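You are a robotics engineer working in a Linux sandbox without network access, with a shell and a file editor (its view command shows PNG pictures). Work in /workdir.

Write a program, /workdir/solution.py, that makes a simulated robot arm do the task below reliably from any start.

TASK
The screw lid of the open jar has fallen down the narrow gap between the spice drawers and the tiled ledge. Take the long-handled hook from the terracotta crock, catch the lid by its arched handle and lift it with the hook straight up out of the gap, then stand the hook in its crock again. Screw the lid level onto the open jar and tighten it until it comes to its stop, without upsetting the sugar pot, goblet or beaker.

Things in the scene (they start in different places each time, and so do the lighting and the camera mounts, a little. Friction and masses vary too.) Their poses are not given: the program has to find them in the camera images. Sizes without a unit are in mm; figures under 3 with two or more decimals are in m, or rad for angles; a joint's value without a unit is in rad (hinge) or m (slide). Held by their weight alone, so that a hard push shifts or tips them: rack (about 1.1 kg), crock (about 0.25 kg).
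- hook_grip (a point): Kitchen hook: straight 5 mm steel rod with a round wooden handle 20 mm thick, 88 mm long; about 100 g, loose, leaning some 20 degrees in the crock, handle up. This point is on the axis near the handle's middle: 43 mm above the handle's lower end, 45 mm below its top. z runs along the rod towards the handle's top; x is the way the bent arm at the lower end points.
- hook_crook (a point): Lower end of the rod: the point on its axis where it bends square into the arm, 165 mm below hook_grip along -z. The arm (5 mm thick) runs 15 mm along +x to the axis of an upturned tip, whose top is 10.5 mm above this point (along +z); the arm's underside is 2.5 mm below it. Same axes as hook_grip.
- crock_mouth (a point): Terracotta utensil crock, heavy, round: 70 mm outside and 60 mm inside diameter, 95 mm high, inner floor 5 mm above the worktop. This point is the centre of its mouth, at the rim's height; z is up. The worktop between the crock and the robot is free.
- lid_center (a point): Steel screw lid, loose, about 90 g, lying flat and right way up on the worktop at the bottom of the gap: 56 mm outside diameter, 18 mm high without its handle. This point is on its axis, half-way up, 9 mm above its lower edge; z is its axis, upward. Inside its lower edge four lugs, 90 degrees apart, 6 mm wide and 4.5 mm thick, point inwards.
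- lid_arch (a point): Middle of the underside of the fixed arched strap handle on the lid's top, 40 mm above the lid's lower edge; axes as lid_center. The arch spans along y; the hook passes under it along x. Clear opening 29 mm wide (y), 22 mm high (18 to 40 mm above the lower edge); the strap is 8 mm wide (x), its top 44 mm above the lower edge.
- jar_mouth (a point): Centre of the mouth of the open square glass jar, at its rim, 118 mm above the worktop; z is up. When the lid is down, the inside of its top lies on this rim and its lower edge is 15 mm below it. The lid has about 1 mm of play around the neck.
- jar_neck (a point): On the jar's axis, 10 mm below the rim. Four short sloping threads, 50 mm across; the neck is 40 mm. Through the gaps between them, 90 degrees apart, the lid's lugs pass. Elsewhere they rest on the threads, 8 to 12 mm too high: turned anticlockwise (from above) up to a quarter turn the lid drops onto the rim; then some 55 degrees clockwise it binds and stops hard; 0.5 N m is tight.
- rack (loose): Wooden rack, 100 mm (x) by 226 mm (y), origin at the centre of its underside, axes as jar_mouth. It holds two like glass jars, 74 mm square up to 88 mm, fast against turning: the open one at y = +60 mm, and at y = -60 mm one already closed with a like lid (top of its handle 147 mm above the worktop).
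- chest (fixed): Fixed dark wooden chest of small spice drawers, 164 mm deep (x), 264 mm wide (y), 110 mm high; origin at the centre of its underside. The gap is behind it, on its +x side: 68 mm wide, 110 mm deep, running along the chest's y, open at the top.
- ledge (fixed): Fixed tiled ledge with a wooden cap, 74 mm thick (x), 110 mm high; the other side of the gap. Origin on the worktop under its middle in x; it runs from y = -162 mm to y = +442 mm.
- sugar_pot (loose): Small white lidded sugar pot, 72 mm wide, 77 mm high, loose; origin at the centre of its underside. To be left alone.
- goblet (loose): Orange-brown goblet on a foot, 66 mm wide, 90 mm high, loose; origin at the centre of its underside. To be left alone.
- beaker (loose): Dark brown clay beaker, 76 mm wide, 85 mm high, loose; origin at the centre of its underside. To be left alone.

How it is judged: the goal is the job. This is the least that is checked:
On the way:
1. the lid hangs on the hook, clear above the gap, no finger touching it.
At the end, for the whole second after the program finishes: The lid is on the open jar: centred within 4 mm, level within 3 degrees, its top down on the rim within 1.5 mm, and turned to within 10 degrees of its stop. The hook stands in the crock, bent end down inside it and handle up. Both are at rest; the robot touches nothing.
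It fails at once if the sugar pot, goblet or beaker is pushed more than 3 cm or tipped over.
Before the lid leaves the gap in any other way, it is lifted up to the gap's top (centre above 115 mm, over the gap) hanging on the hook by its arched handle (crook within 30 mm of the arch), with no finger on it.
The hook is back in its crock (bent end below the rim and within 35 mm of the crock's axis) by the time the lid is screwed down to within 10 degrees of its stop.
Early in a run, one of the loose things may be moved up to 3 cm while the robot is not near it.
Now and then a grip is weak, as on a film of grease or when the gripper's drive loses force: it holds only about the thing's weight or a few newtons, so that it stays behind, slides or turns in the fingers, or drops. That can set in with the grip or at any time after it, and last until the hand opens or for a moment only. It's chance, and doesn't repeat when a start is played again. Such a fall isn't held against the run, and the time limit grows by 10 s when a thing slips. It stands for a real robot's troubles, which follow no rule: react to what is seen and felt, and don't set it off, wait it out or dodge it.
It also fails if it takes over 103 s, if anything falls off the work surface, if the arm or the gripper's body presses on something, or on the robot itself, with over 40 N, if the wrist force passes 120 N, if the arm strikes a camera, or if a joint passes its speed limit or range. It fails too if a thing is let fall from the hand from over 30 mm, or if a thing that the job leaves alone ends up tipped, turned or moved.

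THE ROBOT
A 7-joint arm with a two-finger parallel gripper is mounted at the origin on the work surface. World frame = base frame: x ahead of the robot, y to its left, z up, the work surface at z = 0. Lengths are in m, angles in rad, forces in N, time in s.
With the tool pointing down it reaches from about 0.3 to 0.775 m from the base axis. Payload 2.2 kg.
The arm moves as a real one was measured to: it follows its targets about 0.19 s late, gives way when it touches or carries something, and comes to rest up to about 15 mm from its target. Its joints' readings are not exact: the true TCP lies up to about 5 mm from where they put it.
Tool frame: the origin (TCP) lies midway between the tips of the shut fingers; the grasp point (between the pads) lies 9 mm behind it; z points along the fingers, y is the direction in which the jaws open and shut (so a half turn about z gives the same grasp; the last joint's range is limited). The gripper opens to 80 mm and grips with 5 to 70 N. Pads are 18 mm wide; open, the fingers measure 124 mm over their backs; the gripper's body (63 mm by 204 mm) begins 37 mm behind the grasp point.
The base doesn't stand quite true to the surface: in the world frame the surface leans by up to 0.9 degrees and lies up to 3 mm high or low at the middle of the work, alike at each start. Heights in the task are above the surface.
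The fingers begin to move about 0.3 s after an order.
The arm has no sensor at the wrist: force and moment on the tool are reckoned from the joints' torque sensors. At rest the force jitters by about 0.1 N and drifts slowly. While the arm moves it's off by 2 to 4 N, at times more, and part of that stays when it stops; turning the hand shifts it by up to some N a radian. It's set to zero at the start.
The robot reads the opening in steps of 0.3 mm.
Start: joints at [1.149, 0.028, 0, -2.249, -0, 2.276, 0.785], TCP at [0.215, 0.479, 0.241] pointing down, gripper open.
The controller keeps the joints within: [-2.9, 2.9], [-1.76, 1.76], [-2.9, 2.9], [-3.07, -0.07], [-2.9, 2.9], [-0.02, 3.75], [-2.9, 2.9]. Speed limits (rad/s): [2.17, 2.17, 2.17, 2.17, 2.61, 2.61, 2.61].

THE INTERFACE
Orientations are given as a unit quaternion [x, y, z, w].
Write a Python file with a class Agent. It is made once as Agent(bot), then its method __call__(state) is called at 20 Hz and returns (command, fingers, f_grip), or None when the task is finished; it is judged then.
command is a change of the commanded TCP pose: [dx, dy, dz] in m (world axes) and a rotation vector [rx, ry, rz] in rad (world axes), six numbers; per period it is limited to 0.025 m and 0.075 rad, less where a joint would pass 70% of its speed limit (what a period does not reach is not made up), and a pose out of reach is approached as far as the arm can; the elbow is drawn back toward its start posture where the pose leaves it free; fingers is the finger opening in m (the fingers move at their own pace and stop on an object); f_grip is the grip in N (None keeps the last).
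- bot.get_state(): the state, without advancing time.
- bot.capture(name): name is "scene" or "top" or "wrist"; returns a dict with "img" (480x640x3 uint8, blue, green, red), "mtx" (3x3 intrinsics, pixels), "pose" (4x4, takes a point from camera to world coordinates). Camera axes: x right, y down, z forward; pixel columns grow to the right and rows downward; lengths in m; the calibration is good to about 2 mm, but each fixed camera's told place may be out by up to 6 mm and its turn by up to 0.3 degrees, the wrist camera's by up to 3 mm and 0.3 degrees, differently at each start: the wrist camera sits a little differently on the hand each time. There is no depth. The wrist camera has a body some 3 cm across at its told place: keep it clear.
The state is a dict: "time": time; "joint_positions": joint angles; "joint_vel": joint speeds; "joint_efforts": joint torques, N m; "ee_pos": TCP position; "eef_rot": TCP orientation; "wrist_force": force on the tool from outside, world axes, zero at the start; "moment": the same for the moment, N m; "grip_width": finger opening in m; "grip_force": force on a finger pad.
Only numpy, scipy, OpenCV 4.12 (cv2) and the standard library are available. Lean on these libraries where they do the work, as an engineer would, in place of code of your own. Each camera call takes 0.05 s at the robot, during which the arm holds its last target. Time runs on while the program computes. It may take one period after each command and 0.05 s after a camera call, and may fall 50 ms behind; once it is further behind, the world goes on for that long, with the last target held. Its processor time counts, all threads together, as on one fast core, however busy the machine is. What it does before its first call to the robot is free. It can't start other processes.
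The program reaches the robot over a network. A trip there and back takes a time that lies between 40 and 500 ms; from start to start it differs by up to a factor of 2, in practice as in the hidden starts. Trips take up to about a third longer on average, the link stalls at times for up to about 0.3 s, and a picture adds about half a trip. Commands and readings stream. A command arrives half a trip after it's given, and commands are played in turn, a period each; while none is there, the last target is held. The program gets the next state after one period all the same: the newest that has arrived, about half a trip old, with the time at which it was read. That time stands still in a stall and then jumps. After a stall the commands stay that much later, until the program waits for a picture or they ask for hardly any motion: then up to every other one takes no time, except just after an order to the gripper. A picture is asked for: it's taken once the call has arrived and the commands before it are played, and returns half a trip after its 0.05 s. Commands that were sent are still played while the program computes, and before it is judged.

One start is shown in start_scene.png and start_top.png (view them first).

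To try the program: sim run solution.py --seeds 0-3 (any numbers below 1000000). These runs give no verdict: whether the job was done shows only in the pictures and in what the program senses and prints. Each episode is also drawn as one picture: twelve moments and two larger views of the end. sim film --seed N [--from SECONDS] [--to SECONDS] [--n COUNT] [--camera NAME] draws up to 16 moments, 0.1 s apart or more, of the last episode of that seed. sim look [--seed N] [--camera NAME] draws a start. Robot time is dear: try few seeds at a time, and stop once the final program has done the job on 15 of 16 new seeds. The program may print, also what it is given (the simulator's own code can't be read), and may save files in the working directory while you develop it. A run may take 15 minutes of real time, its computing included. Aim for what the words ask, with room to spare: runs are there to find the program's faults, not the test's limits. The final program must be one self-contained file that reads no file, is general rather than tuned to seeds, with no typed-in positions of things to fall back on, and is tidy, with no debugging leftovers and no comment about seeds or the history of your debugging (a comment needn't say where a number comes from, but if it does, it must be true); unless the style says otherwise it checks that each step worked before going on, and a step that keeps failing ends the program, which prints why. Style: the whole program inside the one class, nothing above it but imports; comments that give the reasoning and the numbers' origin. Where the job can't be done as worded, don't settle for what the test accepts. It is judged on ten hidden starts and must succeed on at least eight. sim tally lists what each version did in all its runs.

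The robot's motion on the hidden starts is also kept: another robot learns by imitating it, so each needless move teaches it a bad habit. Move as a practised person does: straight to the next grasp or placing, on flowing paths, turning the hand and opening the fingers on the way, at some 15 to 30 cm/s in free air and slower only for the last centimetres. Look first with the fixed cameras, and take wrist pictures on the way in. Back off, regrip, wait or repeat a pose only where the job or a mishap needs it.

View /workdir/start_scene.png

View /workdir/start_top.png

```bash
cd /workdir; ls -la; sim --help; sim run --help; sim film --help; sim look --help; nproc; python3 -V
```

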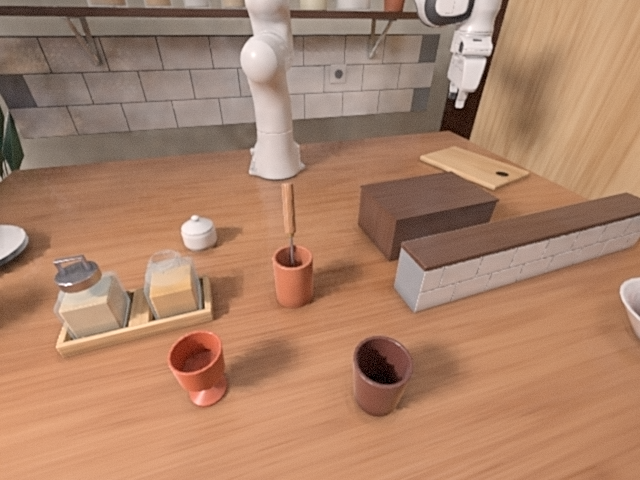

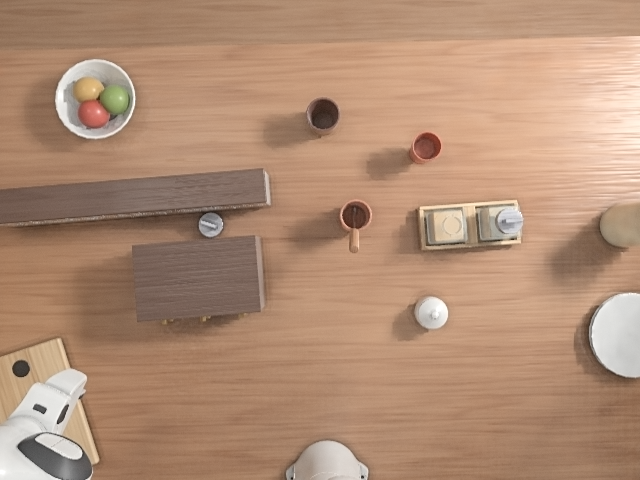

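```text
total 788
drwxr-xr-x  3 agent agent   4096 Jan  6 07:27 .
drwxr-xr-x 23 root  root    4096 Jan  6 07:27 ..
drwxr-xr-x  2 agent agent   4096 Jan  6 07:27 pics
-rw-r--r--  1 agent agent 436476 Jan  1  1970 start_scene.png
-rw-r--r--  1 agent agent 355722 Jan  1  1970 start_top.png
usage: sim [-h] {run,look,film,tally} ...

positional arguments:
  {run,look,film,tally}

options:
  -h, --help            show this help message and exit
usage: sim run [-h] [--seeds SEEDS] [--film] program

positional arguments:
  program

options:
  -h, --help     show this help message and exit
  --seeds SEEDS
  --film
usage: sim film [-h] [--seed SEED] [--from START] [--to STOP] [--n N]
                [--camera CAMERA]

options:
  -h, --help       show this help message and exit
  --seed SEED
  --from START
  --to STOP
  --n N
  --camera CAMERA
usage: sim look [-h] [--seed SEED] [--camera CAMERA]

options:
  -h, --help       show this help message and exit
  --seed SEED
  --camera CAMERA
4
Python 3.13.15
```

```bash
cd /workdir; for s in 0 1 2; do sim look --seed $s; done; sim look --seed 0 --camera wrist; ls pics; sim tally
```

```text
picture: /workdir/pics/look_1.png
picture: /workdir/pics/look_2.png
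picture: /workdir/pics/look_3.png
picture: /workdir/pics/look_4.png
look_1.png
look_2.png
look_3.png
look_4.png
no runs yet
```

View /workdir/pics/look_1.png

View /workdir/pics/look_2.png

View /workdir/pics/look_4.png

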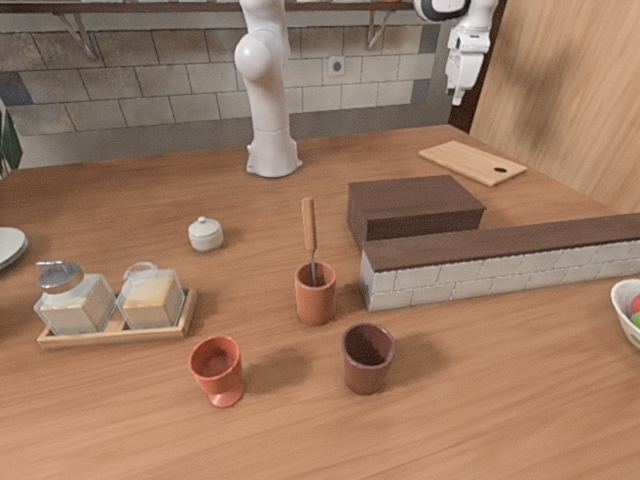

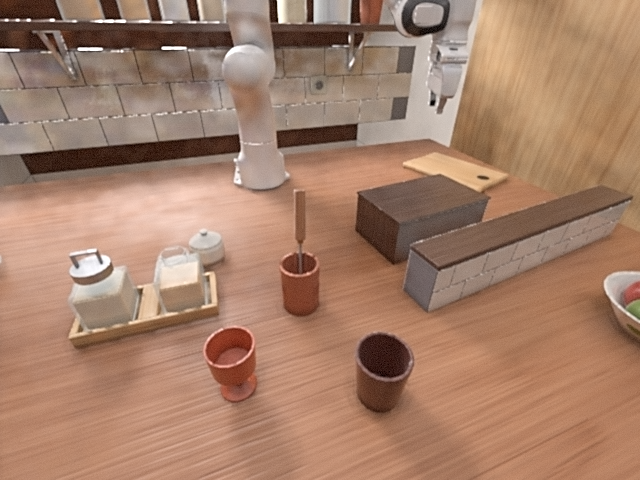

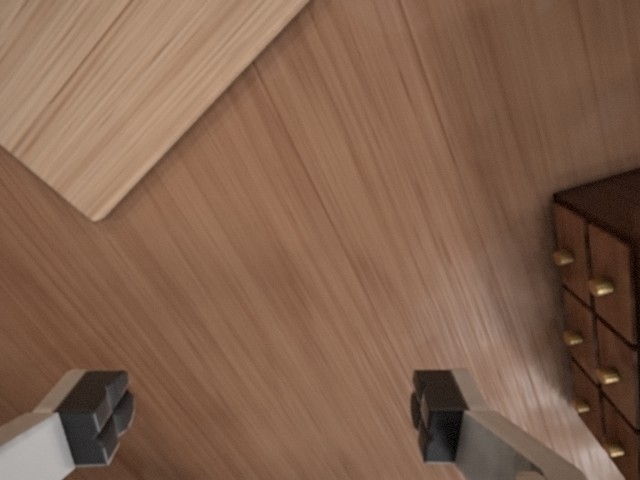

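```bash
cd /workdir; mkdir -p data dev; cat > dev/cap.py <<'E'
import numpy as np, pickle, os, glob, time
class Agent:
    def __init__(s, bot):
        s.bot=bot
    def __call__(s, st):
        n=len(glob.glob('/workdir/data/start_*.pkl'))
        d={'st':st}
        for c in ['top','scene','wrist']:
            t=s.bot.get_state()['time']
            d[c]=s.bot.capture(c)
            print(c,t,s.bot.get_state()['time'])
        pickle.dump(d,open('/workdir/data/start_%d.pkl'%n,'wb'))
        if n==0:
            np.set_printoptions(precision=4,suppress=True)
            print(st)
            for c in ['top','scene','wrist']: print(d[c].keys(),d[c]['mtx'],d[c]['pose'])
        return None
E
time sim run dev/cap.py --seeds 0-0; ls data
```

```text
seed 0: ran (1.81 s)
  peaks (forces smoothed over 0.04 s; joint_speed as a share of its limit): {'wrist_N': 0.05, 'joint_speed': 0.0}
  printed:
    top 0.0 0.125
    scene 0.125 0.2917
    wrist 0.2917 0.4667
    {'time': 0.0, 'joint_positions': array([ 1.1489,  0.0313,  0.0001, -2.2492, -0.    ,  2.2761,  0.7854]), 'joint_vel': array([-0.0024, -0.0011, -0.002 , -0.0003,  0.0009,  0.0041,  0.0006]), 'joint_efforts': array([  0.0552, -29.8804,   0.1317,  21.2461,   0.469 ,   2.3966,
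             0.1076]), 'ee_pos': array([0.2147, 0.4785, 0.2391]), 'eef_rot': array([ 0.8395,  0.5434, -0.0018,  0.0012]), 'wrist_force': array([0., 0., 0.]), 'moment': array([-0.0042, -0.0027, -0.0063]), 'grip_force': 0.0, 'grip_width': 0.080607}
    dict_keys(['img', 'mtx', 'pose']) [[540.2815   0.     325.5473]
     [  0.     540.2815 229.8063]
     [  0.       0.       1.    ]] [[-0.0074 -0.9972  0.0742  0.489 ]
     [-1.      0.0074  0.0001 -0.0203]
     [-0.0007 -0.0742 -0.9972  1.2552]
     [ 0.      0.      0.      1.    ]]
    dict_keys(['img', 'mtx', 'pose']) [[318.4908   0.     321.6722]
     [  0.     318.4908 241.2166]
     [  0.       0.       1.    ]] [[ 0.2921  0.5848 -0.7568  1.004 ]
     [ 0.9564 -0.1712  0.2368 -0.1456]
     [ 0.009  -0.7929 -0.6092  0.4669]
     [ 0.      0.      0.      1.    ]]
    dict_keys(['img', 'mtx', 'pose']) [[401.5182   0.     320.2541]
     [  0.     401.5182 237.126 ]
     [  0.       0.       1.    ]] [[ 0.9123 -0.3799 -0.1532  0.2625]
     [-0.4096 -0.8463 -0.3405  0.5458]
     [-0.0003  0.3734 -0.9277  0.3309]
     [ 0.      0.      0.      1.    ]]
1 run
start_0.pkl

real	0m10.633s
user	0m0.055s
sys	0m0.004s
```

```bash
cd /workdir; time sim run dev/cap.py --seeds 1-19 | grep -E "seed|wrist [0-9]"; ls data pics; cat > dev/mont.py <<'E'
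import pickle,cv2,numpy as np
D=[pickle.load(open(f'data/start_{i}.pkl','rb')) for i in range(20)]
for c in ['top','scene']:
  for k in range(2):
    ims=[d[c]['img'][60:360,100:600] if c=='top' else d[c]['img'][150:450,20:520] for d in D[k*10:k*10+10]]
    ims+= [ims[0]*0]*2
    cv2.imwrite(f'pics/m_{c}{k}.png',np.vstack([np.hstack(ims[i*3:i*3+3]) for i in range(4)]))
np.set_printoptions(precision=3,suppress=True,linewidth=150)
from scipy.spatial.transform import Rotation as R
for d in D:
    st=d['st'];T=np.eye(4);T[:3,:3]=R.from_quat(st['eef_rot']).as_matrix();T[:3,3]=st['ee_pos']
    X=np.linalg.inv(T)@d['wrist']['pose']
    print(d['top']['pose'][:3,3],d['top']['mtx'][0,0].round(),d['scene']['pose'][:3,3],d['scene']['mtx'][0,0].round(),X[:3,3],R.from_matrix(X[:3,:3]).as_rotvec(),d['wrist']['mtx'][0,0].round())
E
python3 dev/mont.py
```

```text
seed 1: ran (1.88 s)
    wrist 0.3417 0.5333
seed 2: ran (2.02 s)
    wrist 0.4167 0.6583
seed 3: ran (1.91 s)
    wrist 0.35 0.5583
seed 4: ran (1.85 s)
    wrist 0.325 0.5083
seed 5: ran (1.94 s)
    wrist 0.375 0.5833
seed 6: ran (2.03 s)
    wrist 0.425 0.6667
seed 7: ran (1.92 s)
    wrist 0.3583 0.5667
seed 8: ran (2.11 s)
    wrist 0.4667 0.7417
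seed 9: ran (1.97 s)
    wrist 0.3917 0.6167
seed 10: ran (1.87 s)
    wrist 0.3333 0.525
seed 11: ran (1.97 s)
    wrist 0.3917 0.6083
seed 12: ran (2.0 s)
    wrist 0.4083 0.6417
seed 13: ran (1.82 s)
    wrist 0.3083 0.4833
seed 14: ran (1.83 s)
    wrist 0.3083 0.4917
seed 15: ran (2.08 s)
    wrist 0.4583 0.7167
seed 16: ran (1.98 s)
    wrist 0.4 0.625
seed 17: ran (1.94 s)
    wrist 0.375 0.5917
seed 18: ran (2.13 s)
    wrist 0.475 0.75
seed 19: ran (1.86 s)
    wrist 0.3333 0.5167
data:
start_0.pkl
start_1.pkl
start_2.pkl
start_3.pkl
start_4.pkl
start_5.pkl
start_6.pkl

pics:
look_1.png
look_2.png
look_3.png
look_4.png

real	1m2.448s
user	0m0.061s
sys	0m0.053s
Traceback (most recent call last):
  File "/workdir/dev/mont.py", line 2, in <module>
    D=[pickle.load(open(f'data/start_{i}.pkl','rb')) for i in range(20)]
                   ~~~~^^^^^^^^^^^^^^^^^^^^^^^^^^^^
FileNotFoundError: [Errno 2] No such file or directory: 'data/start_7.pkl'
```

```bash
cd /workdir; rm data/*; cat > dev/cap.py <<'E'
import numpy as np, pickle, zlib
class Agent:
    def __init__(s, bot):
        s.bot=bot
    def __call__(s, st):
        d={'st':st}
        for c in ['top','scene','wrist']:
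            d[c]=s.bot.capture(c)
        n='%08x'%zlib.crc32(d['top']['pose'].tobytes())
        pickle.dump(d,open('/workdir/data/tmp_%s.pkl'%n,'wb'))
        print('ID',n)
        return None
E
sim run dev/cap.py --seeds 0-19 > cap.log; awk '/^seed/{s=$2; sub(":","",s)} /ID/{print "mv data/tmp_"$2".pkl data/start_"s".pkl"}' cap.log | sh; python3 dev/mont.py
```

```text
[ 0.489 -0.02   1.255] 540.0 [ 1.004 -0.146  0.467] 318.0 [ 0.081  0.016 -0.092] [-0.297 -0.297  1.551] 402.0
[ 0.471 -0.01   1.276] 540.0 [ 1.007 -0.167  0.428] 318.0 [ 0.081  0.016 -0.092] [-0.297 -0.297  1.551] 402.0
[0.483 0.007 1.282] 540.0 [ 1.023 -0.139  0.453] 318.0 [ 0.081  0.016 -0.092] [-0.297 -0.297  1.551] 402.0
[ 0.496 -0.01   1.283] 540.0 [ 1.023 -0.155  0.454] 318.0 [ 0.081  0.016 -0.092] [-0.297 -0.297  1.551] 402.0
[ 0.472 -0.023  1.28 ] 540.0 [ 1.02  -0.13   0.454] 318.0 [ 0.081  0.016 -0.092] [-0.297 -0.297  1.551] 402.0
[0.481 0.002 1.267] 540.0 [ 1.01  -0.158  0.453] 318.0 [ 0.081  0.016 -0.092] [-0.297 -0.297  1.551] 402.0
[ 0.509 -0.024  1.27 ] 540.0 [ 1.006 -0.151  0.459] 318.0 [ 0.081  0.016 -0.092] [-0.297 -0.297  1.551] 402.0
[ 0.468 -0.019  1.26 ] 540.0 [ 0.998 -0.163  0.428] 318.0 [ 0.081  0.016 -0.092] [-0.297 -0.297  1.551] 402.0
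[ 0.503 -0.001  1.272] 540.0 [ 1.037 -0.146  0.428] 318.0 [ 0.081  0.016 -0.092] [-0.297 -0.297  1.551] 402.0
[ 0.482 -0.011  1.281] 540.0 [ 1.012 -0.139  0.44 ] 318.0 [ 0.081  0.016 -0.092] [-0.297 -0.297  1.551] 402.0
[ 0.508 -0.02   1.287] 540.0 [ 1.007 -0.141  0.451] 318.0 [ 0.081  0.016 -0.092] [-0.297 -0.297  1.551] 402.0
[ 0.478 -0.018  1.287] 540.0 [ 0.999 -0.129  0.452] 318.0 [ 0.081  0.016 -0.092] [-0.297 -0.297  1.551] 402.0
[ 0.491 -0.003  1.27 ] 540.0 [ 1.011 -0.14   0.463] 318.0 [ 0.081  0.016 -0.092] [-0.297 -0.297  1.551] 402.0
[ 0.506 -0.013  1.283] 540.0 [ 1.028 -0.144  0.456] 318.0 [ 0.081  0.016 -0.092] [-0.297 -0.297  1.551] 402.0
[ 0.503 -0.01   1.274] 540.0 [ 1.023 -0.156  0.446] 318.0 [ 0.081  0.016 -0.092] [-0.297 -0.297  1.551] 402.0
[ 0.479 -0.006  1.282] 540.0 [ 1.006 -0.17   0.438] 318.0 [ 0.081  0.016 -0.092] [-0.297 -0.297  1.551] 402.0
[ 0.482 -0.033  1.278] 540.0 [ 1.028 -0.149  0.439] 318.0 [ 0.081  0.016 -0.092] [-0.297 -0.297  1.551] 402.0
[0.509 0.002 1.267] 540.0 [ 1.017 -0.161  0.452] 318.0 [ 0.081  0.016 -0.092] [-0.297 -0.297  1.551] 402.0
[ 0.492 -0.027  1.279] 540.0 [ 1.017 -0.142  0.433] 318.0 [ 0.081  0.016 -0.092] [-0.297 -0.297  1.551] 402.0
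[ 0.505 -0.018  1.275] 540.0 [ 1.033 -0.152  0.443] 318.0 [ 0.081  0.016 -0.092] [-0.297 -0.297  1.551] 402.0
```

View /workdir/pics/m_top0.png

View /workdir/pics/m_top1.png

View /workdir/pics/m_scene0.png

View /workdir/pics/m_scene1.png

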